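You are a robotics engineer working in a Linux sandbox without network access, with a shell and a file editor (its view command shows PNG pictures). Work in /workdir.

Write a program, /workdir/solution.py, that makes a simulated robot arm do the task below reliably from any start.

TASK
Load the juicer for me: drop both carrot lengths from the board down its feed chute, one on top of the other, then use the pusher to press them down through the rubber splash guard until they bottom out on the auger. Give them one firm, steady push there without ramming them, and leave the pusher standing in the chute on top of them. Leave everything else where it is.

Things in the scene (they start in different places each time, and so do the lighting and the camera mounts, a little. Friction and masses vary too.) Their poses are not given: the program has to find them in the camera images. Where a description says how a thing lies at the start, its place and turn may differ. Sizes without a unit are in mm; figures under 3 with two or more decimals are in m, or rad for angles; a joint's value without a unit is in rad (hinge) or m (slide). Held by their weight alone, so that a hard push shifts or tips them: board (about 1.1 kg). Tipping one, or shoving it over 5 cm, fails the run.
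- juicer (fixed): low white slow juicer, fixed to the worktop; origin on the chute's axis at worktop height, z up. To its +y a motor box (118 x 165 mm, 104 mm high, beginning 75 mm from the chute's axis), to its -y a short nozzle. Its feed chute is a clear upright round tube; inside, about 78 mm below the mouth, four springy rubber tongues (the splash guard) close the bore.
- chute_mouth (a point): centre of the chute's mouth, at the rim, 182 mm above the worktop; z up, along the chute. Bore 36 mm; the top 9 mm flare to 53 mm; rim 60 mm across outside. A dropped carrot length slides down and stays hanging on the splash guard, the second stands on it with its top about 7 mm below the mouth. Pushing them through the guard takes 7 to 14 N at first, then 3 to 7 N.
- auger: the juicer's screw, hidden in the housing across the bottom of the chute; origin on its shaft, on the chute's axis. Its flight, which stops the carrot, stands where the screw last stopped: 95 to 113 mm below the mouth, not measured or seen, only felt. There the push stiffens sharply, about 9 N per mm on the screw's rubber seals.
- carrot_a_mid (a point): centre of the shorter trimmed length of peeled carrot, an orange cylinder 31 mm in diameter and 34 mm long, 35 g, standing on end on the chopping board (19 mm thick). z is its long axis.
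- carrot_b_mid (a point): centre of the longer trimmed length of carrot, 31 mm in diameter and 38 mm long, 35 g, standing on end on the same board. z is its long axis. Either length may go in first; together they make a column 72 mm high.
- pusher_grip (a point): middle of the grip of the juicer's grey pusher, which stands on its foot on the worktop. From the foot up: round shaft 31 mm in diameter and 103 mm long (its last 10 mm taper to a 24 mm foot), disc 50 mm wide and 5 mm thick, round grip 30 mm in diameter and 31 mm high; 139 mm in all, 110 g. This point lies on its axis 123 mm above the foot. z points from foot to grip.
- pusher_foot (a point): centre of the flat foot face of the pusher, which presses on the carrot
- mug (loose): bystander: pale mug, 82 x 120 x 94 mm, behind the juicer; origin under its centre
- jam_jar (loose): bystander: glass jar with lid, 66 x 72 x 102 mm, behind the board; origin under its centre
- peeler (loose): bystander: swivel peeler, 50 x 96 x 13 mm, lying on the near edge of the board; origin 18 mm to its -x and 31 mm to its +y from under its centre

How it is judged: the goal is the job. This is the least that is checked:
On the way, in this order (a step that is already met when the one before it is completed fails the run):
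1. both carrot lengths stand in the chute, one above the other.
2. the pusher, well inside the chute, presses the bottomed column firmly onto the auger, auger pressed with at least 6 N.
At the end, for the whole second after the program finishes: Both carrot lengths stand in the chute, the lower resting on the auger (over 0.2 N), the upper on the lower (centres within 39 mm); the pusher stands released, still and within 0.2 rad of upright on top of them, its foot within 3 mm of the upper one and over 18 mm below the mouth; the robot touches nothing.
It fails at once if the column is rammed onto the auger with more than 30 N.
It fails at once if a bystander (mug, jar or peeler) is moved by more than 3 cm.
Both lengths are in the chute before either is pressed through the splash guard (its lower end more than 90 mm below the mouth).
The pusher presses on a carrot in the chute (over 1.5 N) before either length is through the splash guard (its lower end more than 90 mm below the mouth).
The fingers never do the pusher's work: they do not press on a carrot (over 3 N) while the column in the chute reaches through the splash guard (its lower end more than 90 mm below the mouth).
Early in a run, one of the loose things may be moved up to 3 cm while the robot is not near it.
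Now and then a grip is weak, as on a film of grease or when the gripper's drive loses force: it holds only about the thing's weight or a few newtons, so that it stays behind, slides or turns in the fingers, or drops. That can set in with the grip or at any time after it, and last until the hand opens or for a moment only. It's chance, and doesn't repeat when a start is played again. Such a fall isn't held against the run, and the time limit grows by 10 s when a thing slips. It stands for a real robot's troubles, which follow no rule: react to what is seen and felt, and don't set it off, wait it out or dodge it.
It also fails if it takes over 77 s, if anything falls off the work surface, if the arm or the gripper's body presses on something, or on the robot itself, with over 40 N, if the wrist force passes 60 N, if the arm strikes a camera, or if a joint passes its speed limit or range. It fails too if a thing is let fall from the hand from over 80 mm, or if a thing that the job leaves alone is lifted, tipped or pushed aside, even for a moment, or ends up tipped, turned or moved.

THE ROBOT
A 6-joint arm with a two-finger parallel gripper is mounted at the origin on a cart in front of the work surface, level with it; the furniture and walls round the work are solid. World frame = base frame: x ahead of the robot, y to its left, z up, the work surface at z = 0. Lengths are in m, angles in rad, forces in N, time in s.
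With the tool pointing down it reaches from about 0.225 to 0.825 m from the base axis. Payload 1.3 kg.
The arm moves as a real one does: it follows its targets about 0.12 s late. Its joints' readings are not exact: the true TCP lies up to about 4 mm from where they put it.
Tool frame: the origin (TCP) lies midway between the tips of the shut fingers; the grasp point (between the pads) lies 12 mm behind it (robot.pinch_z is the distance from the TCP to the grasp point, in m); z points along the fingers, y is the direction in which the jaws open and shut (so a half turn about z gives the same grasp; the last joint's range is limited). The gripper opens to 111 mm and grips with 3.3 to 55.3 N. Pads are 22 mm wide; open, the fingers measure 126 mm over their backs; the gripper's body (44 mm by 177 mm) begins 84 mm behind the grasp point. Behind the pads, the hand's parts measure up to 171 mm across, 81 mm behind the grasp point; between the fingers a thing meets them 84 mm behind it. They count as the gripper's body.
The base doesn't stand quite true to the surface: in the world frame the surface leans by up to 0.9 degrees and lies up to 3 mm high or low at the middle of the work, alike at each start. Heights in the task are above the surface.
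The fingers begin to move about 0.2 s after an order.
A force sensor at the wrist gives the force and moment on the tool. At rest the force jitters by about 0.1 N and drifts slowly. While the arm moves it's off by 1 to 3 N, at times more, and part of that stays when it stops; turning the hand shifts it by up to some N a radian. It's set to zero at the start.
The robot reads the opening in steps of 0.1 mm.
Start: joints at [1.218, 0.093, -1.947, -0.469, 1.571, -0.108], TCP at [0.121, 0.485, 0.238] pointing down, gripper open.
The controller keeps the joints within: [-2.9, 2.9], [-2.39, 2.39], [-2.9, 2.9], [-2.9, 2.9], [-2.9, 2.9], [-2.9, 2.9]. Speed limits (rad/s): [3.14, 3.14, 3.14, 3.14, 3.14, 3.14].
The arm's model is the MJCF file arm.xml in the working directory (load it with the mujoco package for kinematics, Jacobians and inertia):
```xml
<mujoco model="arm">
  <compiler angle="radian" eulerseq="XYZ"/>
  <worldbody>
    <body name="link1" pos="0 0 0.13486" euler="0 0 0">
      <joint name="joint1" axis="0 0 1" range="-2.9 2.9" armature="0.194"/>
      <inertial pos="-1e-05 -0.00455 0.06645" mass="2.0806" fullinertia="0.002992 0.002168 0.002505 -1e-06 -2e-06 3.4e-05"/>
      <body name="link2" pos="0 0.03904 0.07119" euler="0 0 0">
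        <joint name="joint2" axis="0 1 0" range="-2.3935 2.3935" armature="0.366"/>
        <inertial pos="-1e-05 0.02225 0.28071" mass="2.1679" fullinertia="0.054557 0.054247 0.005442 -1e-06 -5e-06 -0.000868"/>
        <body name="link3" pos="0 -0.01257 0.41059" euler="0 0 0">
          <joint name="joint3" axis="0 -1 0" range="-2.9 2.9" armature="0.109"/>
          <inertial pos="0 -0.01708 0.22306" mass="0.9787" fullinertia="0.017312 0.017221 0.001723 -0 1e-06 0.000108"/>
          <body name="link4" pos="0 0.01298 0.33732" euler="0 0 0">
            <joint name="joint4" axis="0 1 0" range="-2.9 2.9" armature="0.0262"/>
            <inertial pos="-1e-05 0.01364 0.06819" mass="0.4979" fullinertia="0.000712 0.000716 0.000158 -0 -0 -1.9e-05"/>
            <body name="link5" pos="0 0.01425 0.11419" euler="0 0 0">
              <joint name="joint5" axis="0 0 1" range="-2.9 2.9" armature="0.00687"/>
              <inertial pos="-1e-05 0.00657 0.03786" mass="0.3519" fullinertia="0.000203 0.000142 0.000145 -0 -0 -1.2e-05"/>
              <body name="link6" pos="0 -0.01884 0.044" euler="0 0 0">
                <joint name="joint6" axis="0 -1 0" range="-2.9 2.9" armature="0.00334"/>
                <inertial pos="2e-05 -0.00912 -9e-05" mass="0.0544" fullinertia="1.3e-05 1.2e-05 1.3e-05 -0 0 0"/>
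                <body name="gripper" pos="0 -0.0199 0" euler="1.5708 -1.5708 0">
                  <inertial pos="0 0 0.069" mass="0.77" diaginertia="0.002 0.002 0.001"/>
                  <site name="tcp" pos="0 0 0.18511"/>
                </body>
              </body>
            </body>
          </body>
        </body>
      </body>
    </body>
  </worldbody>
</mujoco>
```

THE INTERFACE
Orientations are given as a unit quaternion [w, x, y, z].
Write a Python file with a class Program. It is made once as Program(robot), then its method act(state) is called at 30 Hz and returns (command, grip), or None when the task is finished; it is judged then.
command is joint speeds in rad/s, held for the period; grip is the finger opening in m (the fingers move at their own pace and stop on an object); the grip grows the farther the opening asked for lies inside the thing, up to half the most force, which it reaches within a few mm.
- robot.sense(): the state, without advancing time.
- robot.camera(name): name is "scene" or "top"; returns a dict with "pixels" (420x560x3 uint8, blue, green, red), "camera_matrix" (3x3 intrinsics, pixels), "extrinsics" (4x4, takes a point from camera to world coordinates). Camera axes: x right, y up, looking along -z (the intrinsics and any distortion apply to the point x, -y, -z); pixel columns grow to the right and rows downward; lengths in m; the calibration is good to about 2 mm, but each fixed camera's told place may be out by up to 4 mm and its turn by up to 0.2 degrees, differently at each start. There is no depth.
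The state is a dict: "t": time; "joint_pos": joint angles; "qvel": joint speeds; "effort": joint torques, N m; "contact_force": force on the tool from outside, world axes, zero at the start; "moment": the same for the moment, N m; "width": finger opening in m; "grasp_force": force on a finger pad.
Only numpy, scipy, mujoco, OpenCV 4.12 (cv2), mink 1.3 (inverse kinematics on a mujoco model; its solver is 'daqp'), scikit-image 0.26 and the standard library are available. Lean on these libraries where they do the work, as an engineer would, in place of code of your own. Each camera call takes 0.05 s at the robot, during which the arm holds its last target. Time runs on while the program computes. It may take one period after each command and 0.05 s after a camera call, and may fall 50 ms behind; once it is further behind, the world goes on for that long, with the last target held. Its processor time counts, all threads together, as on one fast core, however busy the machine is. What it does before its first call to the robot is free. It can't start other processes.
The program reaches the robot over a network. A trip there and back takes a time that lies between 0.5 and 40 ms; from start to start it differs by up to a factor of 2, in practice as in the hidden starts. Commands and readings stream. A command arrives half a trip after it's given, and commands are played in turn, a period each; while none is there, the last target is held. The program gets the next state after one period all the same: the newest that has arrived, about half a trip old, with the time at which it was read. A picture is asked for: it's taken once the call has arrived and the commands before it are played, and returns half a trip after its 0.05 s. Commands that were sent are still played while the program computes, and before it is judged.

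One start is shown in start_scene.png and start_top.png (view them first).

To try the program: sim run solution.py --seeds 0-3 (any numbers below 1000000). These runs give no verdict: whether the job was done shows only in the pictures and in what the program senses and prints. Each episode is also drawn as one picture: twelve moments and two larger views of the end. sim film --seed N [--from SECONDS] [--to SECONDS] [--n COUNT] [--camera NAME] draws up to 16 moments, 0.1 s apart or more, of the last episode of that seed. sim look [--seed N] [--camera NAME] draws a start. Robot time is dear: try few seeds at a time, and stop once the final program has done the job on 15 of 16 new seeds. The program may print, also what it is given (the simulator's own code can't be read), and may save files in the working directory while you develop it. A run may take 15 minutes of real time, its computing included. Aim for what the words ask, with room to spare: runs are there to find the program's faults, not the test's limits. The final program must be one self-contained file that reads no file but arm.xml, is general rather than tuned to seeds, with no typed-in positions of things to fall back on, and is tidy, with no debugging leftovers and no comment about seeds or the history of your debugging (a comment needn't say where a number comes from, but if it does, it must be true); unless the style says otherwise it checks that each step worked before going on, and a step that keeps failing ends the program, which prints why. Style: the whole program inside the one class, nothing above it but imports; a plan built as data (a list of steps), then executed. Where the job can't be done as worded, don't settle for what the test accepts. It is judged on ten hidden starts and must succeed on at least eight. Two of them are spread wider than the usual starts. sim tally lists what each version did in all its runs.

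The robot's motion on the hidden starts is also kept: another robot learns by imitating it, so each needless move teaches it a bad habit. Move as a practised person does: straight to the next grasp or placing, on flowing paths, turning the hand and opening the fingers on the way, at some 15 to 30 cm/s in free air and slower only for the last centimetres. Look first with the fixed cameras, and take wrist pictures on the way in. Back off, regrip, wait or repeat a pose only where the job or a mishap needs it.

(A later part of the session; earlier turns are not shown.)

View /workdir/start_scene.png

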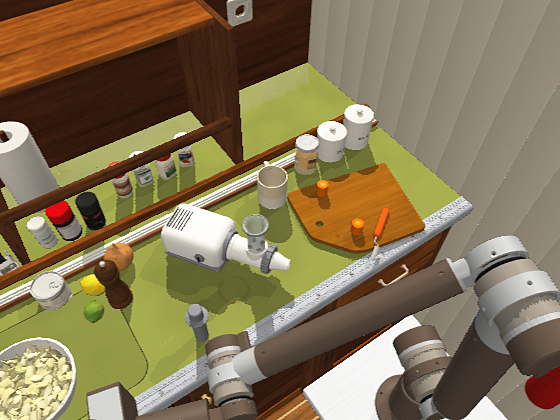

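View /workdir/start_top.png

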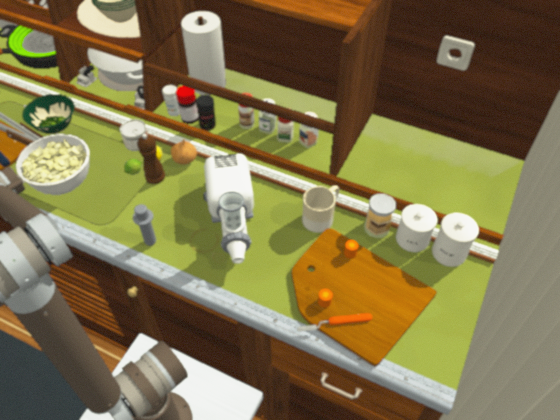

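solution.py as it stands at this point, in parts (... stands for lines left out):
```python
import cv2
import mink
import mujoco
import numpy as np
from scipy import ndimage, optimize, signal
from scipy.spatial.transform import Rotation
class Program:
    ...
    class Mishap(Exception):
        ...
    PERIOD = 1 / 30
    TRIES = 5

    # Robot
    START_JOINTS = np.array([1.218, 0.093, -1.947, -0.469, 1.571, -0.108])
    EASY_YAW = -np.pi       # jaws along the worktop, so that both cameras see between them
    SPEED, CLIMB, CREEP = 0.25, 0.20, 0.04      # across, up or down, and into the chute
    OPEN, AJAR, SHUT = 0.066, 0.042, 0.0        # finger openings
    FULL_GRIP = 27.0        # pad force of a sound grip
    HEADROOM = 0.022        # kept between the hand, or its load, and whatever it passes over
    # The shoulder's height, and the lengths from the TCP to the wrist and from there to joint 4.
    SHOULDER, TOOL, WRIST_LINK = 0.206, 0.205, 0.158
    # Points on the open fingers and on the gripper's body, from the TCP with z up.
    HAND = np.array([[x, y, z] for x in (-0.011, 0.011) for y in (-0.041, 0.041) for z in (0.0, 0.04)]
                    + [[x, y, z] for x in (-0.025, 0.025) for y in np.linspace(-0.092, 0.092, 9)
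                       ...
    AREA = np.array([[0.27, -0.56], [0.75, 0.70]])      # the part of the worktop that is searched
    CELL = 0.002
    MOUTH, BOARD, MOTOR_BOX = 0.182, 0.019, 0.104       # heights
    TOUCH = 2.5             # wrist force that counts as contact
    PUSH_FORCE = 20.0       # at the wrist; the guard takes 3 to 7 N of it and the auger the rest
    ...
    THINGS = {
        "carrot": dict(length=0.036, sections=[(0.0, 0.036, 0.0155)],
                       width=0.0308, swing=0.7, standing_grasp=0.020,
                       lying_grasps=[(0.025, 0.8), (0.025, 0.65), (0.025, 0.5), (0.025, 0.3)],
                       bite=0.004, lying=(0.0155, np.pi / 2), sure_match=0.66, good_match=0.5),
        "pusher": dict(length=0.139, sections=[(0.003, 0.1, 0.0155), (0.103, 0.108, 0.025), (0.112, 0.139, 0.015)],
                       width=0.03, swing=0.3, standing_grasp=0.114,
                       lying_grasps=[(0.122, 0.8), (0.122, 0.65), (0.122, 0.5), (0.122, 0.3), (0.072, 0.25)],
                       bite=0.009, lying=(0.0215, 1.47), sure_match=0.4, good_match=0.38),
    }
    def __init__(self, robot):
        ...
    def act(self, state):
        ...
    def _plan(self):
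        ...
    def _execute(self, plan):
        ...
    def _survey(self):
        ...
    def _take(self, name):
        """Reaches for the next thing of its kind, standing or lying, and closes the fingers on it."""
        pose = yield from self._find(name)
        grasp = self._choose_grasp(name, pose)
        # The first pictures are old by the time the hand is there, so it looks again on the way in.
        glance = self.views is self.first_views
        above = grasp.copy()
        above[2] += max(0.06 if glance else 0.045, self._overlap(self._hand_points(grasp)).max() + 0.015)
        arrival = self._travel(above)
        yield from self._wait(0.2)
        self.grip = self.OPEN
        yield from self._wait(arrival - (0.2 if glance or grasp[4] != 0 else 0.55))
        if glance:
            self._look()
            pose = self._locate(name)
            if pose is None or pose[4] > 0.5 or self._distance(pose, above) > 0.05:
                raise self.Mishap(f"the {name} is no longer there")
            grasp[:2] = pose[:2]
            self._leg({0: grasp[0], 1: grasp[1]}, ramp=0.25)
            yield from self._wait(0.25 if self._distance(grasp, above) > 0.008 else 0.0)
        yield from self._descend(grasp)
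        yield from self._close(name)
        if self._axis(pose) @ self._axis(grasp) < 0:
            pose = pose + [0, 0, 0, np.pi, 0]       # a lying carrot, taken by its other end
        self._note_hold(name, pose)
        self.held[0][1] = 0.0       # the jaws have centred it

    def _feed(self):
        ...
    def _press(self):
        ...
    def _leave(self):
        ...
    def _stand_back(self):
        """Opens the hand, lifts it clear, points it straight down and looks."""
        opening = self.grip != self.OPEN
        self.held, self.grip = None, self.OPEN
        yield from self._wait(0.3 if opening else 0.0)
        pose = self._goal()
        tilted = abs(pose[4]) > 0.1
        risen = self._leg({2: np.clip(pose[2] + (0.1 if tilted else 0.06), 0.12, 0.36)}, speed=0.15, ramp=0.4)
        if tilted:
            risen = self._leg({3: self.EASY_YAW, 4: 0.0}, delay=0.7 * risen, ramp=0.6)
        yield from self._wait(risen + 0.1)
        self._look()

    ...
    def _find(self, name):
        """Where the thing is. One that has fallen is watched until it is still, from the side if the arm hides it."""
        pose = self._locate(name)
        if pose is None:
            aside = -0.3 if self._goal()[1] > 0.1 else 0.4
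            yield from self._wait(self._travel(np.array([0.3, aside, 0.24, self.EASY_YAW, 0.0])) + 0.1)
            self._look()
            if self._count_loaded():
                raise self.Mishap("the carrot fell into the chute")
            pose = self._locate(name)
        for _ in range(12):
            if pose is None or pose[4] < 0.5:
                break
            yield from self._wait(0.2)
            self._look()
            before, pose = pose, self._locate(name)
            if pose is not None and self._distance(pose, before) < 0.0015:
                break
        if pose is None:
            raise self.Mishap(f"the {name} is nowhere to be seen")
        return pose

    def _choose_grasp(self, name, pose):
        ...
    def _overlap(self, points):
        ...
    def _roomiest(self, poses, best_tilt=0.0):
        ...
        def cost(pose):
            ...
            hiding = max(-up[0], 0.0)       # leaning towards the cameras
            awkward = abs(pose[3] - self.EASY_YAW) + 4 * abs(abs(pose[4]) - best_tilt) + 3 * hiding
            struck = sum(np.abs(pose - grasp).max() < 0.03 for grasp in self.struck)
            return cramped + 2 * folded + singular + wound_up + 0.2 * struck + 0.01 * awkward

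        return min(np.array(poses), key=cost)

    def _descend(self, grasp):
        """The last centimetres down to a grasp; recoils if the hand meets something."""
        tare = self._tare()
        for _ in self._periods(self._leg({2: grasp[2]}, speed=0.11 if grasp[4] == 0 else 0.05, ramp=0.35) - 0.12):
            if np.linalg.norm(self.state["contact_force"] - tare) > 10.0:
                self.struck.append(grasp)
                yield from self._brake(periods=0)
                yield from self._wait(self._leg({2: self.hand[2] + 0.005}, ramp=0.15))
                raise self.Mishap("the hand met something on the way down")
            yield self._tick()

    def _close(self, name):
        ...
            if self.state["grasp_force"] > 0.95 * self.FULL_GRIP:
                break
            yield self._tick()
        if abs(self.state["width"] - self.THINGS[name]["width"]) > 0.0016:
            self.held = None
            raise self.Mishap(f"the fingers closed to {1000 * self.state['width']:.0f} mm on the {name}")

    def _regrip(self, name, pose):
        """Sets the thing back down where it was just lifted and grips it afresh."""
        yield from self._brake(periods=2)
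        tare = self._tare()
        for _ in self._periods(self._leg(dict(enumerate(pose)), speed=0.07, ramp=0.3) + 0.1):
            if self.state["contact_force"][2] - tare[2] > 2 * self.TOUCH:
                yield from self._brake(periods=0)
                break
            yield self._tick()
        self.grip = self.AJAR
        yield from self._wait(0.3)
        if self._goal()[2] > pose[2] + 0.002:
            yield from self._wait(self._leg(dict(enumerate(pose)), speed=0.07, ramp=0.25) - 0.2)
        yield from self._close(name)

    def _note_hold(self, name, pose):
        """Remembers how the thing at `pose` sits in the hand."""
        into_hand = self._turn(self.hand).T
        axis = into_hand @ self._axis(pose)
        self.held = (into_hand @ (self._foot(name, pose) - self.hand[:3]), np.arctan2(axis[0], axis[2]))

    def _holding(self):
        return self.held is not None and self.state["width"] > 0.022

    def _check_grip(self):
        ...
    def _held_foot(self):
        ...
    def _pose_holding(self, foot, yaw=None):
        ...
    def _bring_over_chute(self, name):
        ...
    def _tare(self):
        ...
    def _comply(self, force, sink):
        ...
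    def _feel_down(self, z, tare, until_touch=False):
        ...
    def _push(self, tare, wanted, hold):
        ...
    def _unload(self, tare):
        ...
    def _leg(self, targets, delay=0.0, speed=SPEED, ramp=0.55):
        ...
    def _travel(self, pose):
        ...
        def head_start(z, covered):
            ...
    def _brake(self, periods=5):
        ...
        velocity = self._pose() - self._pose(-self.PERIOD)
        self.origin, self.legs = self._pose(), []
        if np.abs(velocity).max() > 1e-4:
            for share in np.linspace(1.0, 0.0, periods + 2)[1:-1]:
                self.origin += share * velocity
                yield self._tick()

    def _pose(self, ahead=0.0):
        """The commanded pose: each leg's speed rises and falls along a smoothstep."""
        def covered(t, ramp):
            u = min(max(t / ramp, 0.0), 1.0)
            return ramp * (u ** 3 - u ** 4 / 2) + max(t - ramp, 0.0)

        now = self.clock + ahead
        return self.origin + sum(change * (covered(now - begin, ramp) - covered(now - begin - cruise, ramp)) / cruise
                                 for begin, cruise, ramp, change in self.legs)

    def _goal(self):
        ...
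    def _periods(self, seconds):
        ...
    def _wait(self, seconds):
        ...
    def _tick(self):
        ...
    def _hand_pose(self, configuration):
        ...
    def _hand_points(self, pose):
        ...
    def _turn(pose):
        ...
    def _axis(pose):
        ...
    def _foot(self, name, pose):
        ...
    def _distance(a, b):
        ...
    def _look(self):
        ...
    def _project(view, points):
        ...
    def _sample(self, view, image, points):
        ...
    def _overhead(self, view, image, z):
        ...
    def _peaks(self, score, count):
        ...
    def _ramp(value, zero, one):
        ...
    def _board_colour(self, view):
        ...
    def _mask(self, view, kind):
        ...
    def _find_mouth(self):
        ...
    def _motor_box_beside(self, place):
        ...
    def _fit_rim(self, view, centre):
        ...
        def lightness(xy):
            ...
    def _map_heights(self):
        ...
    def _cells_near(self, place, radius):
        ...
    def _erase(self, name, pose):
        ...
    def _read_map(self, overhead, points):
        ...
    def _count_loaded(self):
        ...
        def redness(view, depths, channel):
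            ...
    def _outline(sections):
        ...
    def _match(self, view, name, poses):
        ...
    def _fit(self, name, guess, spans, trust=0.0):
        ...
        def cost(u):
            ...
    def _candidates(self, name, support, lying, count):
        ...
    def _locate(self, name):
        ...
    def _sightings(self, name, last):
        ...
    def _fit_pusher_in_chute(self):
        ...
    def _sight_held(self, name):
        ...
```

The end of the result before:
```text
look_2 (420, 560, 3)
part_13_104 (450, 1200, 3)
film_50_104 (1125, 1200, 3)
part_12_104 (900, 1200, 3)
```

```bash
cd /workdir && sim film --seed 104 --from 0 --to 44.4 --n 2 --camera top; sim film --seed 104 --from 0 --to 44.4 --n 2 --camera scene; python3 -c "
import cv2,numpy as np
o=[]
for f in ['part_14_104','part_15_104']:
    im=cv2.imread('pics/'+f+'.png'); print(im.shape)
    a,b=im[:450,:600],im[:450,600:]
    d=np.clip(cv2.absdiff(a,b).astype(int)*3,0,255).astype(np.uint8)
    o.append(np.hstack([a,b,d]))
cv2.imwrite('pics/diff.png',np.vstack(o))"
```

View /workdir/pics/diff.png

```text
picture: /workdir/pics/part_14_104.png
picture: /workdir/pics/part_15_104.png
(450, 1200, 3)
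(450, 1200, 3)
```

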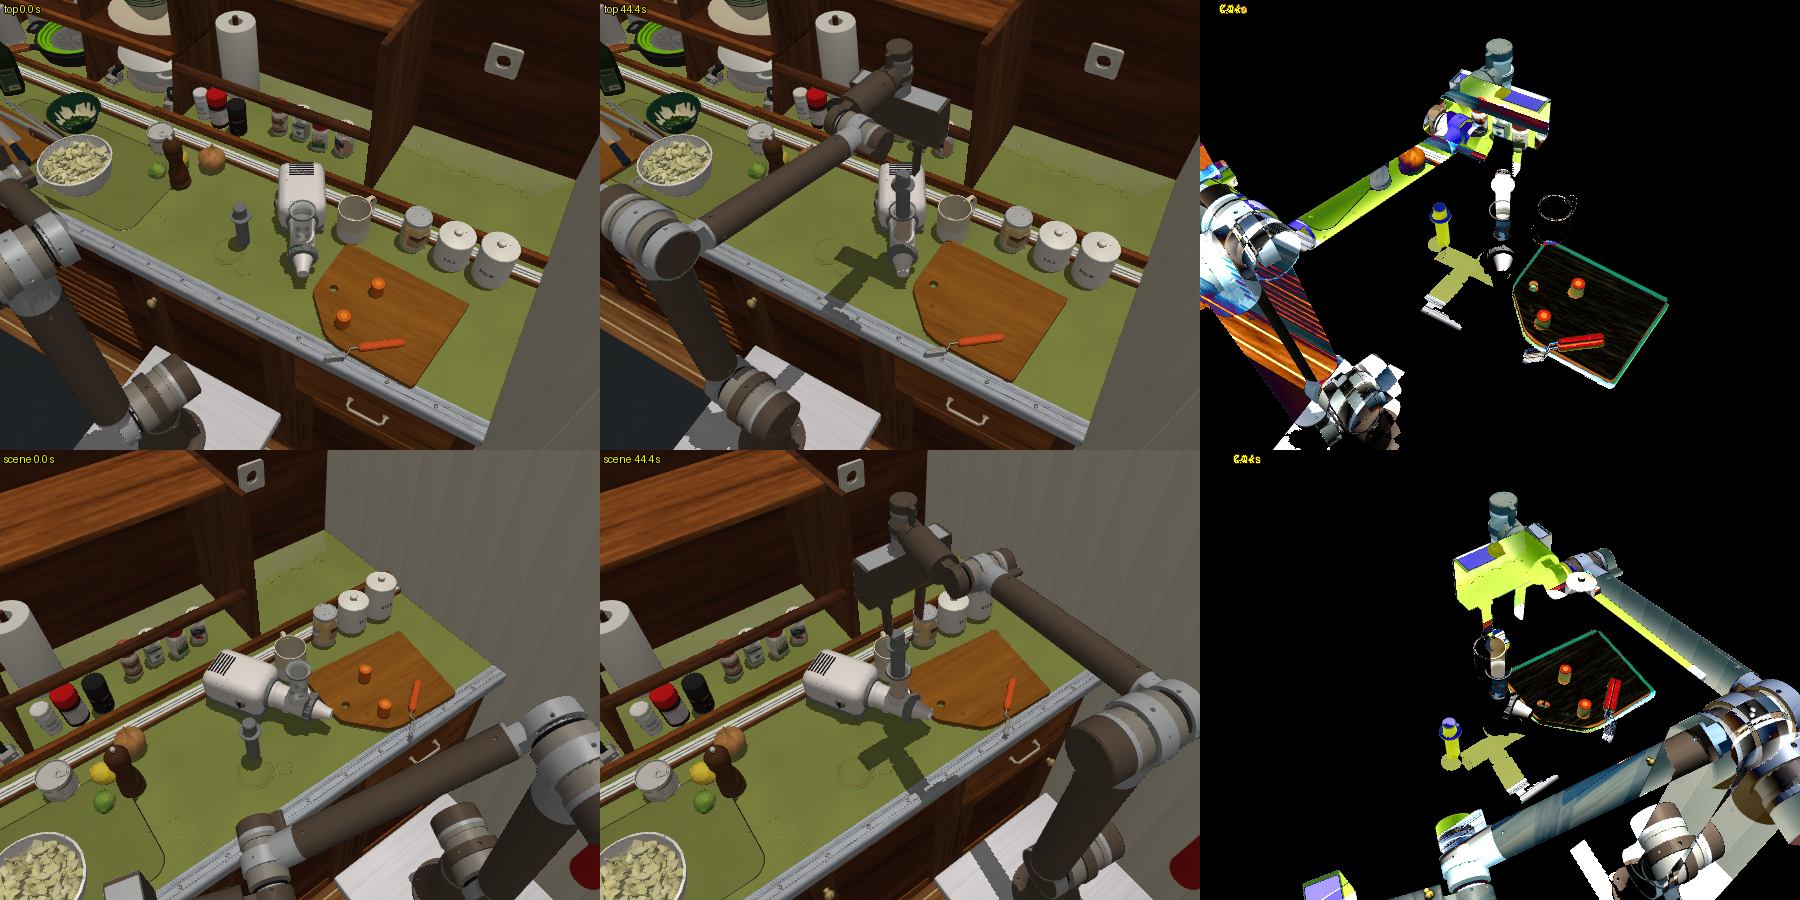

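```bash
cd /workdir && cat > dev/big.py <<'EOF'
import subprocess,sys,cv2,numpy as np,re
seed,cam,x0,y0,x1,y1=sys.argv[1],sys.argv[2],*map(int,sys.argv[3:7]); ts=list(map(float,sys.argv[7:]))
fr=[]
for a,b in zip(ts[::2],ts[1::2]):
    o=subprocess.run(['sim','film','--seed',seed,'--from',str(a),'--to',str(b),'--n','2','--camera',cam],capture_output=True,text=True).stdout
    im=cv2.imread(re.search(r'picture: (\S+)',o).group(1))
    for t,f in ((a,im[:,:600]),(b,im[:,600:])):
        c=cv2.resize(f[y0:y1,x0:x1],None,fx=400/(x1-x0),fy=400/(x1-x0),interpolation=cv2.INTER_CUBIC)
        c=np.clip(c*1.4,0,255).astype(np.uint8)
        cv2.putText(c,str(t),(4,18),0,0.6,(0,255,255),2); fr.append(c)
while len(fr)%4: fr.append(0*fr[0])
cv2.imwrite('pics/big.png',np.vstack([np.hstack(fr[i:i+4]) for i in range(0,len(fr),4)]))
EOF
python3 dev/big.py 104 top 290 255 420 375 15.0 15.2 15.3 15.4 15.5 15.6 15.7 15.8 15.9 16.0 16.1 16.2 16.3 16.5 16.8 17.6
```

View /workdir/pics/big.png

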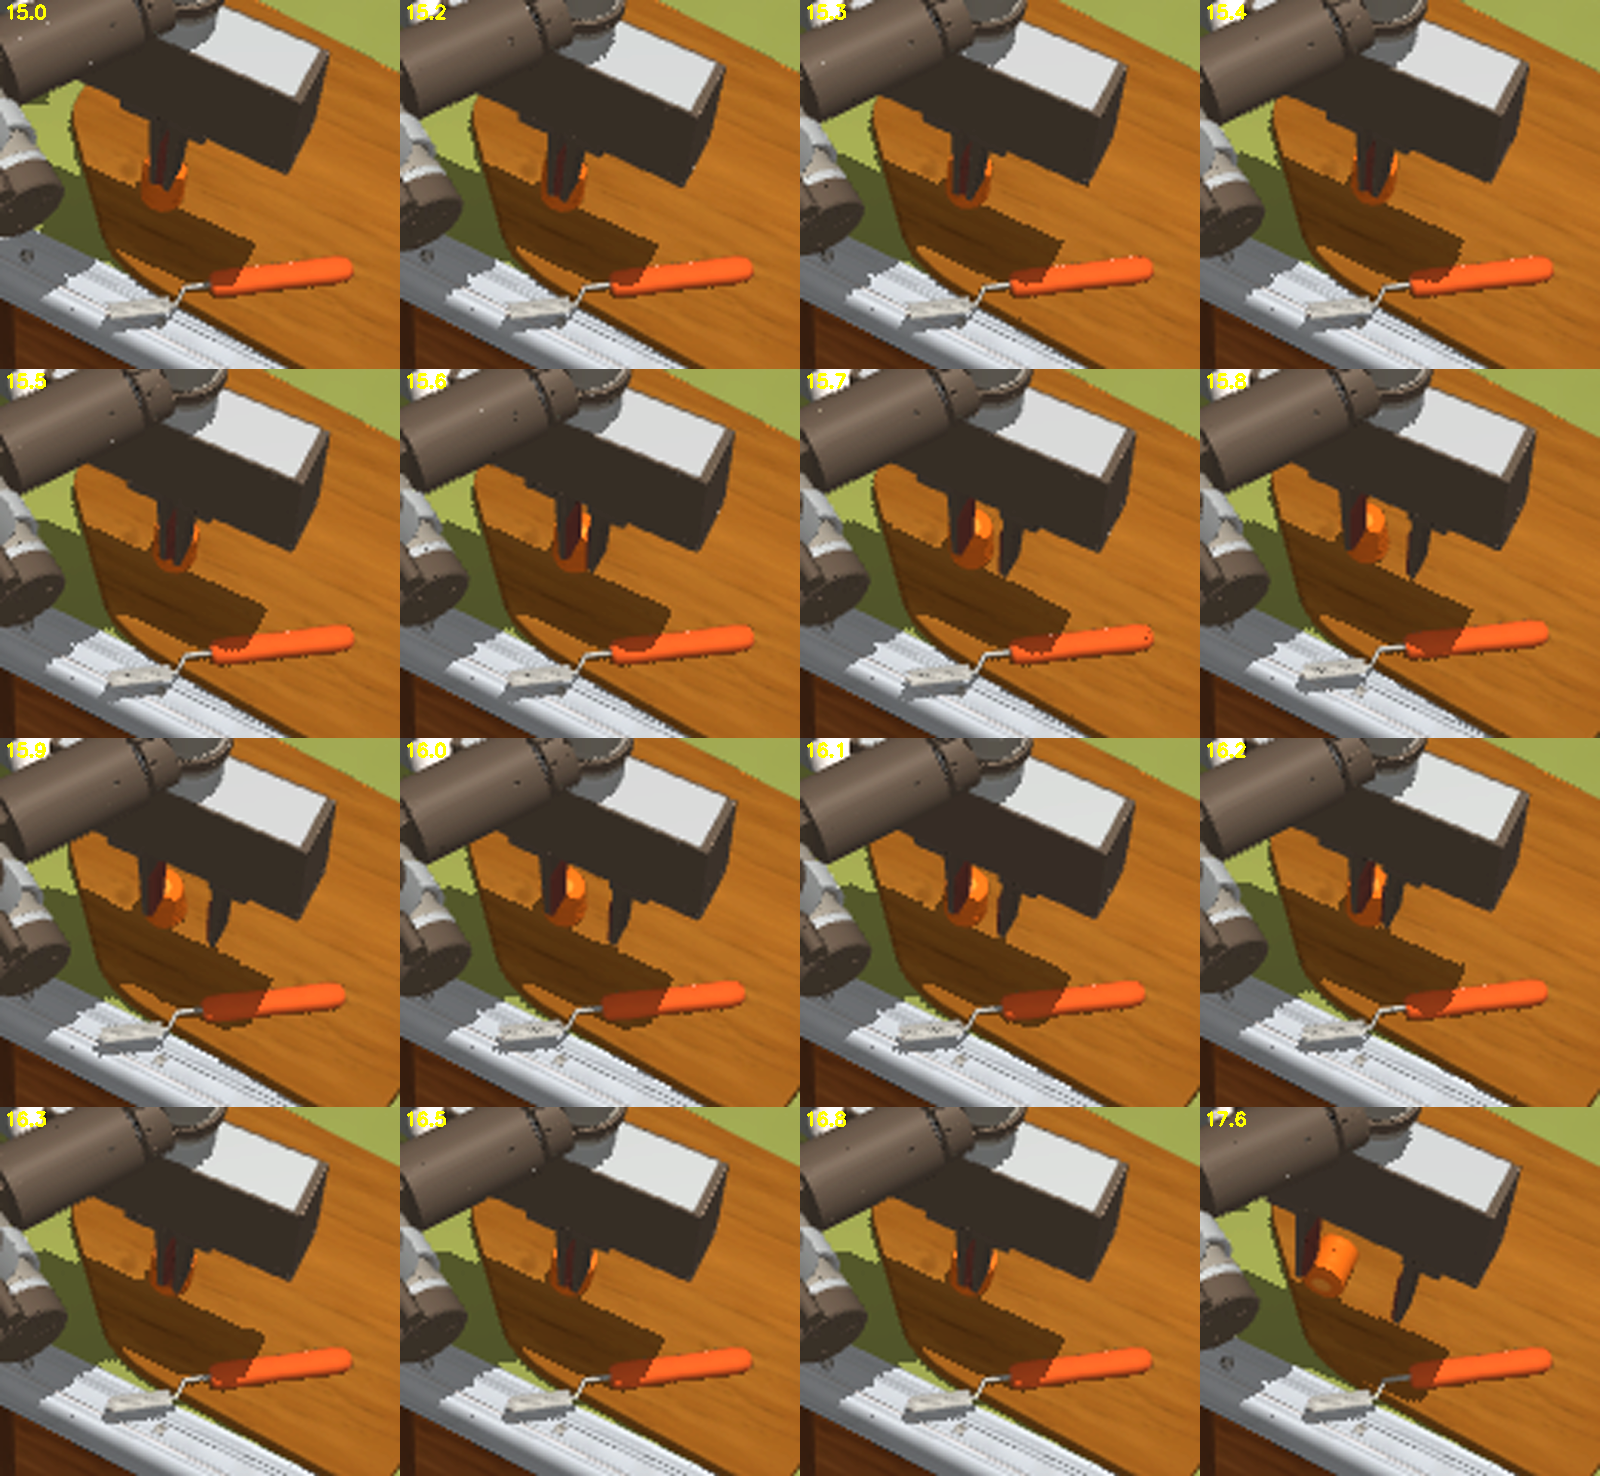

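```bash
cd /workdir && python3 dev/big.py 104 top 290 255 420 375 13.8 14.0 14.1 14.2 14.3 14.4 14.5 14.6 14.7 14.8 14.9 15.0; cat dev/mk.py; cat dev/inj.py; ls data | tail -20
```

View /workdir/pics/big.png

```text
import sys
s=open('/workdir/solution.py').read()
s+='''

import pickle, time, os
_P=Program
class Program(_P):
    def __init__(s,r):
        s.log=[];s.pics=[];s.tag='';s.id=time.time_ns(); print('ID',s.id); _P.__init__(s,r)
    def _look(s):
        cam=s.robot; got=[]
        class R:
            def camera(_,n): got.append(cam.camera(n)); return got[-1]
        s.robot=R()
        try: _P._look(s)
        finally: s.robot=cam
        s.pics.append((s.where(),s.state['t'],s.hand.copy(),got))
        s.extra=getattr(s,'extra',[])+[dict(held=s.held,state=s.state)]
    def where(s):
        g=s.commands; n=[]
        while g is not None and hasattr(g,'gi_code'): n.append(g.gi_code.co_name); g=g.gi_yieldfrom
        n=[x for x in n if x!='_wait']; return n[-1].strip('_')[:9]
    def act(s,st):
        r=_P.act(s,st)
        s.log.append(dict(st,tcp=s.hand[:3].copy(),hand=s.hand.copy(),pose=s._pose(),tag=s.where(),qc=s.commanded.q.copy(),grip=s.grip))
        L=s.log
        if len(L)>2 and L[-2]['grasp_force']>22 and st['grasp_force']<22 and s.grip==0: print('WEAK %.2f %s %.1f'%(st['t'],s.where(),st['grasp_force']))
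        if r is None or len(L)%450==0: pickle.dump(dict(log=s.log,pics=s.pics,extra=s.extra,mouth=s.mouth),open('/workdir/data/run_%d.pkl'%s.id,'wb'))
        return r
'''
if len(sys.argv)>1: s+=open(sys.argv[1]).read()
open('/workdir/dev/logged.py','w').write(s)
_Q=Program
class Program(_Q):
    done=()
    def _bring_over_chute(s,name):
        rng=np.random.default_rng(s.id%100000+len(s.done))
        if name in s.done or (name=='carrot' and s.loaded!=s.id//1000%2):
            yield from _Q._bring_over_chute(s,name); return
        s.done+=(name,); g=s._goal()
        if name=='carrot':
            yield from s._wait(s._leg({2:g[2]+.03}))
            yield from s._wait(s._leg({3:g[3]+rng.uniform(-1.5,1.5),4:-.98,0:.48}))
            s._leg({1:g[1]+.04},speed=.1); 
        else:
            yield from s._wait(s._leg({2:g[2]+.012}))
            yield from s._wait(s._leg({3:g[3]+rng.uniform(-1.7,1.7),4:-.3}))
        s.grip=.1; print('INJECT',name,s.state['t']); yield from s._wait(.5); s.held=None
        raise s.Mishap('injected drop')
run_1799221526605562766.pkl
run_1799221842087307806.pkl
run_1799221842087772289.pkl
run_1799221842298154938.pkl
run_1799221842700475508.pkl
run_1799222457231772736.pkl
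run_1799222457247623915.pkl
run_1799222457740719931.pkl
run_1799222458745876582.pkl
run_1799222877395297578.pkl
run_1799222877446350935.pkl
run_1799222877491062578.pkl
run_1799223617441953821.pkl
run_1799223618129554339.pkl
run_1799223618321561061.pkl
run_1799223618358146852.pkl
run_1799223781637949345.pkl
run_1799223787406585750.pkl
run_1799223834883130299.pkl
run_1799223841627414044.pkl
```

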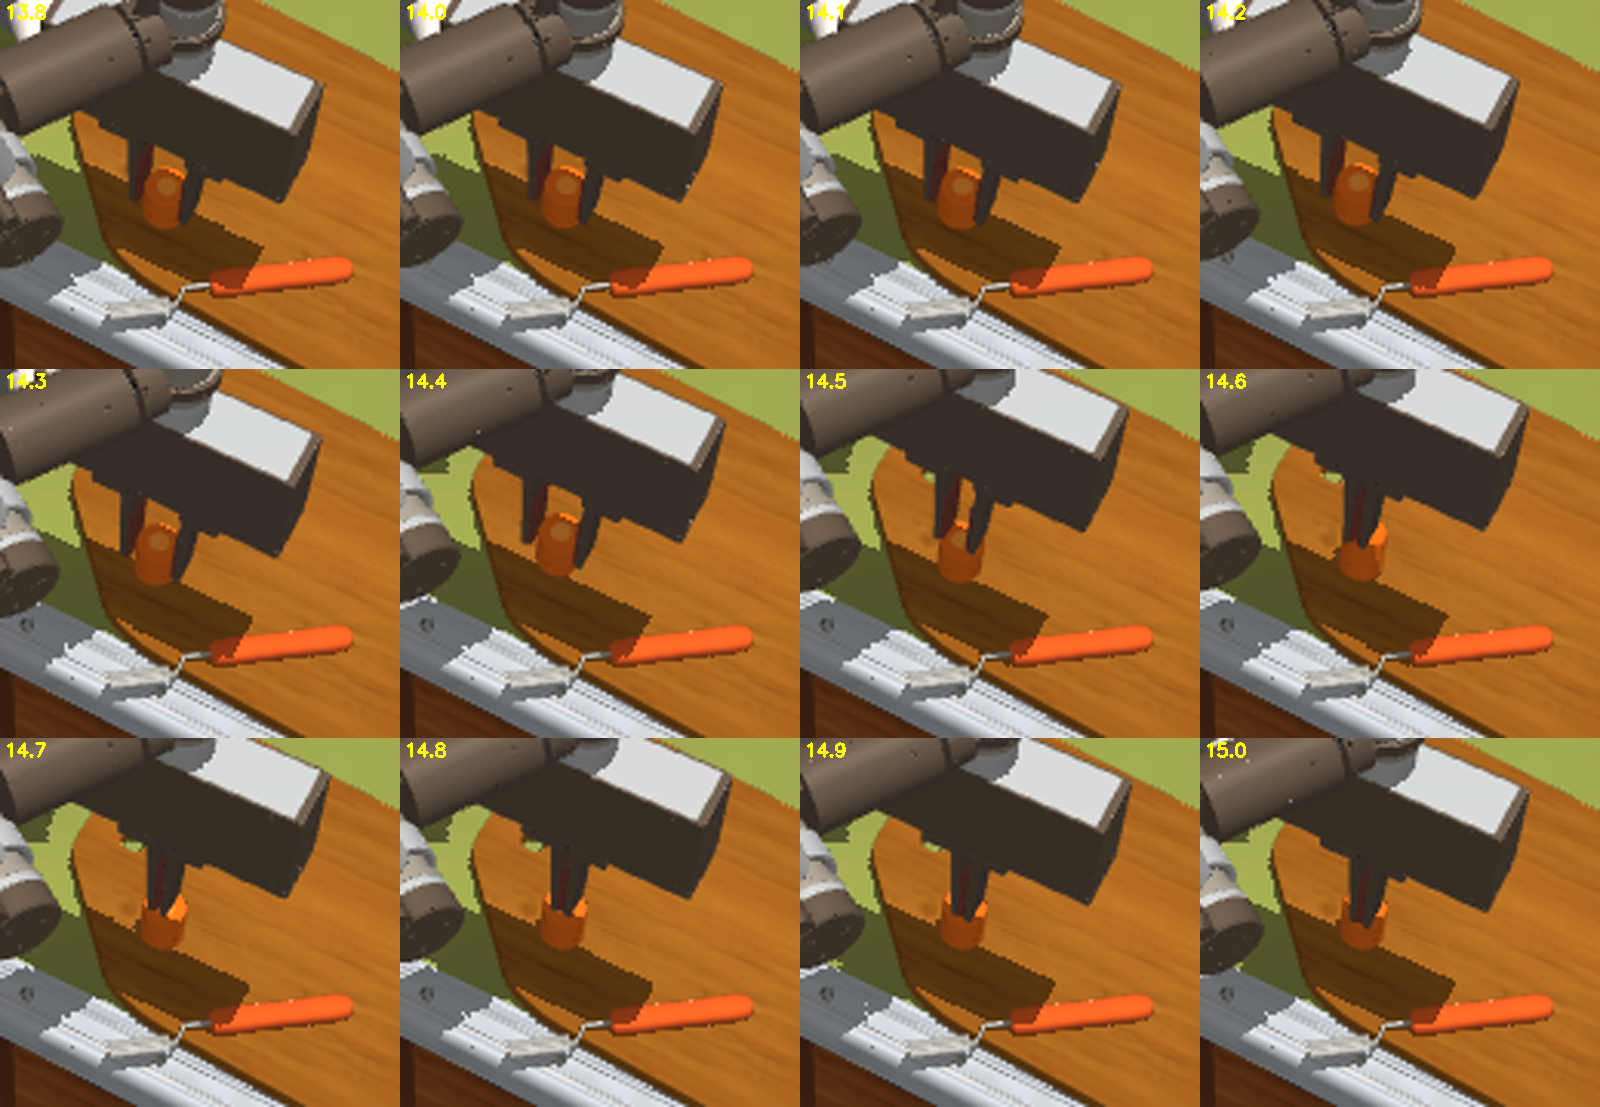

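```bash
cd /workdir && cp solution.py dev/solution_v9.py && cat > dev/fix1.py <<'EOF'
s = open('/workdir/solution.py').read()
def rep(a, b):
    global s
    assert s.count(a) == 1, (s.count(a), a)
    s = s.replace(a, b)
rep('''        """Opens the hand, lifts it clear, points it straight down and looks."""
        opening = self.grip != self.OPEN
        self.held, self.grip = None, self.OPEN
        yield from self._wait(0.3 if opening else 0.0)
''', '''        """Lets go, lifts the hand clear, points it straight down and looks. Shut fingers open on the way up."""
        self.held = None
        if self.grip != self.OPEN and self.state["width"] > self.EMPTY:
            self.grip = self.OPEN
            yield from self._wait(0.3)
''')
rep('''        yield from self._wait(risen + 0.1)
        self._look()
''', '''        yield from self._wait(0.2)
        self.grip = self.OPEN
        yield from self._wait(risen - 0.1)
        self._look()
''')
rep('''    FULL_GRIP = 27.0 ''', '''    EMPTY = 0.022           # fingers closer than this hold nothing
    FULL_GRIP = 27.0 ''')
rep('self.state["width"] > 0.022', 'self.state["width"] > self.EMPTY')
rep('''                yield from self._brake(periods=0)
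                yield from self._wait(self._leg({2: self.hand[2] + 0.005}, ramp=0.15))
''', '''                yield from self._recoil(0.005)
''')
a = s.index('    def _regrip('); b = s.index('    def _note_hold(')
s = s[:a] + '''    def _regrip(self, name, pose):
        """Sets the thing back down where it was just lifted and grips it afresh."""
        yield from self._brake(periods=2)
        tare = self._tare()
        for _ in self._periods(self._leg(dict(enumerate(pose)), speed=0.05, ramp=0.3) + 0.1):
            # It may have slid down in the fingers and land early, or slide out altogether.
            if self.state["contact_force"][2] - tare[2] > 2 * self.TOUCH or not self._holding():
                yield from self._recoil(0.0)
                break
            yield self._tick()
        self._check_grip()
        hold, self.held, self.grip = self.held, None, self.AJAR
        yield from self._wait(0.3)
        if self._goal()[2] > pose[2] + 0.002:
            yield from self._descend(pose)
        yield from self._close(name)
        self.held = hold

''' + s[b:]
rep('''    def _pose(self, ahead=0.0):''', '''    def _recoil(self, rise):
        """Stops a descent at once: takes back the way that the lagging arm has yet to go, and `rise` more."""
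        yield from self._brake(periods=0)
        yield from self._wait(self._leg({2: max(self.hand[2] + rise, self._goal()[2])}, ramp=0.15))

    def _pose(self, ahead=0.0):''')
open('/workdir/solution.py','w').write(s)
EOF
python3 dev/fix1.py && awk 'length>120{print FNR": "length}' solution.py
cat > dev/inj2.py <<'EOF'
_Q=Program
class Program(_Q):
    seen=(); blip=None
    def _bring_over_chute(s,name):
        if s.loaded not in s.seen:
            s.seen+=(s.loaded,)
            rng=np.random.default_rng(s.id%1000003+s.loaded)
            a=int(rng.integers(3,10)); s.blip=[a,a+int(rng.integers(3,7)),0]
            print('INJECT',name,round(s.state['t'],2),s.blip)
        yield from _Q._bring_over_chute(s,name)
    def act(s,st):
        r=_Q.act(s,st)
        if r is not None and s.blip:
            s.blip[2]+=1
            if s.blip[0]<=s.blip[2]<s.blip[1]: r=(r[0],0.034)
        return r
EOF
python3 dev/mk.py dev/inj2.py && sim run dev/logged.py --seeds 104-107 2>&1 | tail -80; sim tally | tail -2
```

```text
seed 104: ran (37.12 s, 0.16 s of it while the program computed)
  peaks (forces smoothed over 0.04 s; joint_speed as a share of its limit): {'wrist_N': 19.44, 'joint_speed': 0.27}
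  printed:
    ID 1799225680732665548
    INJECT carrot 5.6 [3, 8, 0]
    WEAK 5.90 brake 7.7
    7.8 s, feed the first carrot: the grip went weak; gripped again
    INJECT carrot 14.4 [3, 6, 0]
    WEAK 14.70 brake 8.1
    16.7 s, feed the second carrot: the grip went weak; gripped again
    INJECT pusher 22.9 [8, 11, 0]
    WEAK 23.37 brake 9.2
    23.8 s, press: it slipped out of the fingers
    Done: the carrots are on the auger and the pusher stands on them.
seed 105: ran (40.78 s, 0.16 s of it while the program computed)
  peaks (forces smoothed over 0.04 s; joint_speed as a share of its limit): {'wrist_N': 19.03, 'joint_speed': 0.22}
  printed:
    ID 1799225680732730752
    INJECT carrot 5.39 [3, 8, 0]
    WEAK 5.59 brake 8.7
    6.9 s, feed the first carrot: the grip went weak; gripped again
    INJECT carrot 14.04 [9, 14, 0]
    WEAK 14.54 brake 0.0
    15.0 s, feed the second carrot: it slipped out of the fingers
    WEAK 18.18 brake 15.5
    19.4 s, feed the second carrot: the grip went weak; gripped again
    WEAK 20.51 bring_ove 11.6
    INJECT pusher 26.56 [7, 13, 0]
    WEAK 26.99 brake 0.9
    27.5 s, press: it slipped out of the fingers
    Done: the carrots are on the auger and the pusher stands on them.
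seed 106: ran (39.69 s, 0.16 s of it while the program computed)
  peaks (forces smoothed over 0.04 s; joint_speed as a share of its limit): {'wrist_N': 18.78, 'joint_speed': 0.26}
  printed:
    ID 1799225680734490531
    INJECT carrot 5.47 [9, 15, 0]
    WEAK 5.97 brake 0.0
    6.5 s, feed the first carrot: it slipped out of the fingers
    INJECT carrot 16.3 [7, 11, 0]
    WEAK 16.73 brake 0.0
    17.2 s, feed the second carrot: it slipped out of the fingers
    INJECT pusher 26.75 [4, 7, 0]
    WEAK 27.08 brake 0.1
    29.2 s, press: the grip went weak; gripped again
    Done: the carrots are on the auger and the pusher stands on them.
seed 107: ran (39.93 s, 0.17 s of it while the program computed)
  peaks (forces smoothed over 0.04 s; joint_speed as a share of its limit): {'wrist_N': 19.01, 'joint_speed': 0.23}
  printed:
    ID 1799225680732511646
    INJECT carrot 5.64 [8, 12, 0]
    WEAK 6.11 brake 0.0
    6.6 s, feed the first carrot: it slipped out of the fingers
    INJECT carrot 16.55 [5, 9, 0]
    WEAK 16.92 brake 0.0
    17.4 s, feed the second carrot: it slipped out of the fingers
    INJECT pusher 27.02 [5, 8, 0]
    WEAK 27.39 brake 0.3
    29.6 s, press: the grip went weak; gripped again
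    Done: the carrots are on the auger and the pusher stands on them.
seed 104 drawn, picture: /workdir/pics/film_54_104.png
seed 105 drawn, picture: /workdir/pics/film_54_105.png
seed 106 drawn, picture: /workdir/pics/film_54_106.png
seed 107 drawn, picture: /workdir/pics/film_54_107.png
4 run
version 10, dev/logged.py: 4 runs, on seeds 104-107; peak wrist force 19 N, highest fall 36 mm, largest shift of a thing to be left alone 0 mm
The program as it stands hasn't run.
```

```bash
cd /workdir && python3 - <<'EOF'
import pickle,glob,numpy as np,itertools
for f in sorted(glob.glob('data/run_*.pkl'))[-4:]:
    L=pickle.load(open(f,'rb'))['log']
    print(f)
    for tag,g in itertools.groupby(range(len(L)),key=lambda i:L[i]['tag']):
        g=list(g)
        if tag in('regrip','recoil','descend','stand_bac','close'):
            F=np.array([L[i]['contact_force'] for i in g])-L[max(g[0]-1,0)]['contact_force']
            print('  %5.1f %-9s %.1fs  dFz %.1f..%.1f  dFxy %.1f  z %.3f->%.3f w %.1f'%(L[g[0]]['t'],tag,len(g)/30,F[:,2].min(),F[:,2].max(),np.hypot(F[:,0],F[:,1]).max(),L[g[0]]['tcp'][2],L[g[-1]]['tcp'][2],1000*L[g[-1]]['width']))
EOF
```

```text
data/run_1799225680732511646.pkl
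    4.2 descend   0.8s  dFz -0.2..2.3  dFxy 1.4  z 0.107->0.052 w 66.0
    5.1 close     0.5s  dFz -0.6..-0.0  dFxy 0.7  z 0.049->0.039 w 33.1
    6.2 regrip    0.2s  dFz 0.7..3.0  dFxy 1.6  z 0.064->0.082 w 26.4
    6.3 recoil    0.2s  dFz -1.5..-0.7  dFxy 1.0  z 0.083->0.084 w 0.8
    6.6 stand_bac 0.9s  dFz -1.2..1.1  dFxy 1.7  z 0.085->0.147 w 62.8
    8.4 descend   0.6s  dFz -0.9..1.2  dFxy 1.9  z 0.136->0.058 w 66.0
    9.0 close     0.5s  dFz -1.4..0.0  dFxy 1.2  z 0.055->0.040 w 33.1
   15.4 descend   0.6s  dFz -1.4..2.3  dFxy 2.4  z 0.139->0.059 w 66.0
   16.1 close     0.5s  dFz -1.1..0.3  dFxy 1.2  z 0.055->0.040 w 33.1
   17.0 regrip    0.2s  dFz 0.0..2.4  dFxy 1.4  z 0.048->0.063 w 26.4
   17.1 recoil    0.2s  dFz -2.0..-0.7  dFxy 0.7  z 0.065->0.066 w 0.8
   17.4 stand_bac 0.9s  dFz -1.3..1.0  dFxy 1.7  z 0.066->0.127 w 62.8
   19.2 descend   0.6s  dFz -1.3..0.8  dFxy 3.0  z 0.125->0.056 w 66.0
   19.8 close     0.5s  dFz -0.4..0.3  dFxy 1.4  z 0.052->0.039 w 33.1
   25.9 descend   0.6s  dFz -0.6..2.0  dFxy 1.4  z 0.197->0.132 w 66.0
   26.5 close     0.5s  dFz -0.2..1.0  dFxy 1.2  z 0.129->0.115 w 33.1
   27.5 regrip    0.6s  dFz -0.2..4.8  dFxy 1.2  z 0.124->0.133 w 28.0
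   28.1 recoil    0.2s  dFz 5.8..11.8  dFxy 1.2  z 0.133->0.133 w 28.0
   28.3 regrip    0.3s  dFz -14.2..-2.3  dFxy 0.9  z 0.133->0.131 w 31.4
   28.6 descend   0.6s  dFz -2.1..3.6  dFxy 2.1  z 0.130->0.122 w 42.0
   29.2 close     0.4s  dFz -0.1..0.7  dFxy 1.0  z 0.121->0.114 w 29.8
   37.3 stand_bac 1.2s  dFz -0.4..2.2  dFxy 2.9  z 0.266->0.325 w 66.0
data/run_1799225680732665548.pkl
    4.2 descend   0.8s  dFz -0.4..1.6  dFxy 1.7  z 0.108->0.053 w 66.0
    5.1 close     0.5s  dFz -0.8..0.4  dFxy 2.2  z 0.050->0.039 w 34.5
    6.0 regrip    0.5s  dFz -1.1..4.0  dFxy 2.0  z 0.041->0.052 w 29.7
    6.5 recoil    0.2s  dFz 6.4..14.0  dFxy 2.5  z 0.052->0.052 w 29.7
    6.7 regrip    0.3s  dFz -12.7..-5.4  dFxy 4.3  z 0.052->0.051 w 32.3
    7.0 descend   0.4s  dFz -2.5..0.3  dFxy 1.1  z 0.050->0.051 w 42.0
    7.5 close     0.4s  dFz -1.3..-0.2  dFxy 1.2  z 0.049->0.040 w 31.0
   13.3 descend   0.6s  dFz -1.8..0.2  dFxy 3.3  z 0.143->0.058 w 66.0
   13.9 close     0.5s  dFz -2.2..-0.2  dFxy 1.0  z 0.055->0.040 w 34.5
   14.8 regrip    0.6s  dFz 0.2..1.9  dFxy 1.8  z 0.043->0.049 w 30.1
   15.3 recoil    0.2s  dFz 8.9..16.7  dFxy 4.3  z 0.048->0.048 w 30.1
   15.6 regrip    0.3s  dFz -13.9..-4.6  dFxy 4.0  z 0.048->0.047 w 32.7
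   15.9 descend   0.4s  dFz -2.2..0.7  dFxy 1.7  z 0.045->0.047 w 42.0
   16.3 close     0.4s  dFz -0.7..0.5  dFxy 1.0  z 0.046->0.040 w 31.0
   21.8 descend   0.6s  dFz -0.0..2.2  dFxy 2.1  z 0.200->0.134 w 66.0
   22.4 close     0.5s  dFz -1.5..0.1  dFxy 1.7  z 0.131->0.115 w 34.5
   23.4 regrip    0.2s  dFz 0.7..1.9  dFxy 2.4  z 0.137->0.156 w 23.0
   23.6 recoil    0.2s  dFz -1.4..-1.0  dFxy 1.0  z 0.157->0.159 w 0.5
   23.8 stand_bac 0.9s  dFz -1.4..0.7  dFxy 1.1  z 0.159->0.221 w 62.3
   25.6 descend   0.6s  dFz -2.7..-0.4  dFxy 2.3  z 0.211->0.133 w 66.0
   26.3 close     0.5s  dFz -0.2..1.0  dFxy 2.0  z 0.130->0.115 w 34.5
   34.5 stand_bac 1.2s  dFz -4.4..-1.1  dFxy 2.1  z 0.271->0.337 w 66.0
data/run_1799225680732730752.pkl
    4.0 descend   0.8s  dFz -1.2..-0.0  dFxy 2.3  z 0.108->0.052 w 66.0
    4.9 close     0.5s  dFz -0.2..0.8  dFxy 0.9  z 0.049->0.039 w 33.1
    5.7 regrip    0.9s  dFz -1.5..4.1  dFxy 2.0  z 0.039->0.041 w 33.9
    6.5 close     0.3s  dFz -1.7..-0.1  dFxy 1.1  z 0.039->0.039 w 34.5
   12.9 descend   0.6s  dFz -1.5..0.2  dFxy 3.0  z 0.138->0.056 w 66.0
   13.5 close     0.5s  dFz -0.7..0.6  dFxy 1.3  z 0.053->0.040 w 33.1
   14.6 regrip    0.2s  dFz -0.9..3.1  dFxy 1.7  z 0.070->0.090 w 26.4
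   14.8 recoil    0.2s  dFz -1.0..-0.3  dFxy 0.6  z 0.090->0.091 w 0.8
   15.0 stand_bac 0.9s  dFz -0.8..1.0  dFxy 1.2  z 0.091->0.152 w 62.8
   16.8 descend   0.6s  dFz -1.2..0.4  dFxy 1.2  z 0.138->0.057 w 66.0
   17.5 close     0.5s  dFz -0.9..0.0  dFxy 1.0  z 0.053->0.040 w 33.1
   18.2 regrip    0.9s  dFz -1.5..0.0  dFxy 0.8  z 0.039->0.040 w 34.7
   19.1 close     0.3s  dFz -0.1..0.3  dFxy 0.5  z 0.040->0.039 w 34.5
   25.4 descend   0.6s  dFz -0.8..1.4  dFxy 3.6  z 0.202->0.134 w 66.0
   26.1 close     0.5s  dFz -0.5..0.8  dFxy 1.7  z 0.131->0.115 w 33.1
   27.1 regrip    0.2s  dFz -0.5..1.1  dFxy 2.2  z 0.133->0.151 w 26.4
   27.3 recoil    0.2s  dFz -0.7..0.0  dFxy 0.5  z 0.151->0.152 w 0.8
   27.5 stand_bac 0.9s  dFz -0.8..1.1  dFxy 1.9  z 0.152->0.212 w 62.8
   29.3 descend   0.6s  dFz -2.8..0.2  dFxy 1.4  z 0.206->0.132 w 66.0
   30.0 close     0.5s  dFz 0.5..1.7  dFxy 1.5  z 0.129->0.115 w 33.1
   38.1 stand_bac 1.2s  dFz -0.6..2.8  dFxy 3.4  z 0.265->0.325 w 66.0
data/run_1799225680734490531.pkl
    4.1 descend   0.8s  dFz -1.0..0.8  dFxy 1.7  z 0.108->0.052 w 66.0
    5.0 close     0.5s  dFz -1.5..-0.2  dFxy 1.1  z 0.049->0.039 w 33.1
    6.0 regrip    0.2s  dFz -0.0..2.1  dFxy 1.3  z 0.071->0.090 w 26.4
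    6.3 recoil    0.2s  dFz -0.3..0.1  dFxy 0.7  z 0.091->0.091 w 0.8
    6.5 stand_bac 0.9s  dFz -0.9..0.6  dFxy 1.0  z 0.092->0.150 w 62.8
    8.3 descend   0.6s  dFz -2.0..0.8  dFxy 2.4  z 0.137->0.057 w 66.0
    8.9 close     0.5s  dFz -0.3..1.6  dFxy 1.1  z 0.054->0.040 w 33.1
   15.2 descend   0.6s  dFz -0.4..1.7  dFxy 3.1  z 0.139->0.055 w 66.0
   15.8 close     0.5s  dFz -0.3..0.3  dFxy 1.8  z 0.051->0.039 w 33.1
   16.8 regrip    0.2s  dFz 0.5..2.1  dFxy 1.7  z 0.058->0.076 w 26.4
   17.0 recoil    0.2s  dFz -1.5..-0.5  dFxy 1.1  z 0.077->0.078 w 0.8
   17.2 stand_bac 0.9s  dFz -1.9..1.0  dFxy 1.7  z 0.078->0.140 w 62.8
   19.0 descend   0.6s  dFz -2.7..1.3  dFxy 2.3  z 0.134->0.055 w 66.0
   19.6 close     0.5s  dFz -0.0..2.2  dFxy 1.9  z 0.051->0.039 w 33.1
   25.6 descend   0.6s  dFz -2.9..0.3  dFxy 2.6  z 0.197->0.129 w 66.0
   26.2 close     0.5s  dFz -0.8..0.7  dFxy 1.2  z 0.125->0.114 w 33.1
   27.1 regrip    0.7s  dFz -0.4..2.6  dFxy 3.0  z 0.117->0.127 w 29.2
   27.8 recoil    0.2s  dFz 5.2..11.7  dFxy 2.3  z 0.127->0.127 w 29.2
   28.1 regrip    0.3s  dFz -12.2..-1.7  dFxy 3.5  z 0.127->0.124 w 32.7
   28.4 descend   0.5s  dFz -4.0..1.2  dFxy 2.3  z 0.122->0.124 w 42.0
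   28.9 close     0.4s  dFz -0.3..0.7  dFxy 1.2  z 0.122->0.115 w 29.8
   37.0 stand_bac 1.2s  dFz -0.4..3.1  dFxy 3.3  z 0.269->0.333 w 66.0
```

```bash
cd /workdir && cat > dev/fix2.py <<'EOF'
s = open('/workdir/solution.py').read()
def rep(a, b):
    global s
    assert s.count(a) == 1, (s.count(a), a)
    s = s.replace(a, b)
rep('self._recoil(0.005)', 'self._recoil()')
rep('self._recoil(0.0)', 'self._recoil()')
rep('def _recoil(self, rise):', 'def _recoil(self):')
rep('has yet to go, and `rise` more.', 'has yet to go, and a little more.')
rep('self.hand[2] + rise,', 'self.hand[2] + 0.003,')
rep('''    def _descend(self, grasp):
        """The last centimetres down to a grasp; recoils if the hand meets something."""
        tare = self._tare()
''', '''    def _descend(self, grasp, tare):
        """The last centimetres down to a grasp; recoils if the hand meets something."""
''')
rep('self._descend(grasp)', 'self._descend(grasp, self._tare())')
rep('self._descend(pose)', 'self._descend(pose, tare)')
open('/workdir/solution.py','w').write(s)
EOF
python3 dev/fix2.py && sed -n '/def _stand_back/,/self._look/p;/def _descend/,/def _note_hold/p;/def _recoil/,/def _pose/p' solution.py && sim run solution.py --seeds 200-203 2>&1 | tail -40; sim tally | tail -1
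```

```text
    def _stand_back(self):
        """Lets go, lifts the hand clear, points it straight down and looks. Shut fingers open on the way up."""
        self.held = None
        if self.grip != self.OPEN and self.state["width"] > self.EMPTY:
            self.grip = self.OPEN
            yield from self._wait(0.3)
        pose = self._goal()
        tilted = abs(pose[4]) > 0.1
        risen = self._leg({2: np.clip(pose[2] + (0.1 if tilted else 0.06), 0.12, 0.36)}, speed=0.15, ramp=0.4)
        if tilted:
            risen = self._leg({3: self.EASY_YAW, 4: 0.0}, delay=0.7 * risen, ramp=0.6)
        yield from self._wait(0.2)
        self.grip = self.OPEN
        yield from self._wait(risen - 0.1)
        self._look()
    def _descend(self, grasp, tare):
        """The last centimetres down to a grasp; recoils if the hand meets something."""
        for _ in self._periods(self._leg({2: grasp[2]}, speed=0.11 if grasp[4] == 0 else 0.05, ramp=0.35) - 0.12):
            if np.linalg.norm(self.state["contact_force"] - tare) > 10.0:
                self.struck.append(grasp)
                yield from self._recoil()
                raise self.Mishap("the hand met something on the way down")
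            yield self._tick()

    def _close(self, name):
        self.grip = self.SHUT
        for _ in self._periods(1.0):
            if self.state["grasp_force"] > 0.95 * self.FULL_GRIP:
                break
            yield self._tick()
        if abs(self.state["width"] - self.THINGS[name]["width"]) > 0.0016:
            self.held = None
            raise self.Mishap(f"the fingers closed to {1000 * self.state['width']:.0f} mm on the {name}")

    def _regrip(self, name, pose):
        """Sets the thing back down where it was just lifted and grips it afresh."""
        yield from self._brake(periods=2)
        tare = self._tare()
        for _ in self._periods(self._leg(dict(enumerate(pose)), speed=0.05, ramp=0.3) + 0.1):
            # It may have slid down in the fingers and land early, or slide out altogether.
            if self.state["contact_force"][2] - tare[2] > 2 * self.TOUCH or not self._holding():
                yield from self._recoil()
                break
            yield self._tick()
        self._check_grip()
        hold, self.held, self.grip = self.held, None, self.AJAR
        yield from self._wait(0.3)
        if self._goal()[2] > pose[2] + 0.002:
            yield from self._descend(pose, tare)
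        yield from self._close(name)
        self.held = hold

    def _note_hold(self, name, pose):
    def _recoil(self):
        """Stops a descent at once: takes back the way that the lagging arm has yet to go, and a little more."""
        yield from self._brake(periods=0)
        yield from self._wait(self._leg({2: max(self.hand[2] + 0.003, self._goal()[2])}, ramp=0.15))

    def _pose(self, ahead=0.0):
seed 200: ran (30.17 s, 0.25 s of it while the program computed)
  peaks (forces smoothed over 0.04 s; joint_speed as a share of its limit): {'wrist_N': 18.94, 'joint_speed': 0.22}
  printed:
    Done: the carrots are on the auger and the pusher stands on them.
seed 201: ran (29.66 s, 0.26 s of it while the program computed)
  peaks (forces smoothed over 0.04 s; joint_speed as a share of its limit): {'wrist_N': 19.67, 'joint_speed': 0.23}
  printed:
    Done: the carrots are on the auger and the pusher stands on them.
seed 202: ran (30.18 s, 0.26 s of it while the program computed)
  peaks (forces smoothed over 0.04 s; joint_speed as a share of its limit): {'wrist_N': 19.73, 'joint_speed': 0.25}
  printed:
    Done: the carrots are on the auger and the pusher stands on them.
seed 203: ran (31.89 s, 0.24 s of it while the program computed)
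  peaks (forces smoothed over 0.04 s; joint_speed as a share of its limit): {'wrist_N': 19.74, 'joint_speed': 0.24}
  printed:
    6.8 s, feed the first carrot: the grip went weak; gripped again
    Done: the carrots are on the auger and the pusher stands on them.
seed 200 drawn, picture: /workdir/pics/film_58_200.png
seed 201 drawn, picture: /workdir/pics/film_58_201.png
seed 202 drawn, picture: /workdir/pics/film_58_202.png
seed 203 drawn, picture: /workdir/pics/film_58_203.png
4 run
version 11, solution.py as it stands: 4 runs, on seeds 200-203; peak wrist force 20 N, highest fall 50 mm, largest shift of a thing to be left alone 0 mm
```

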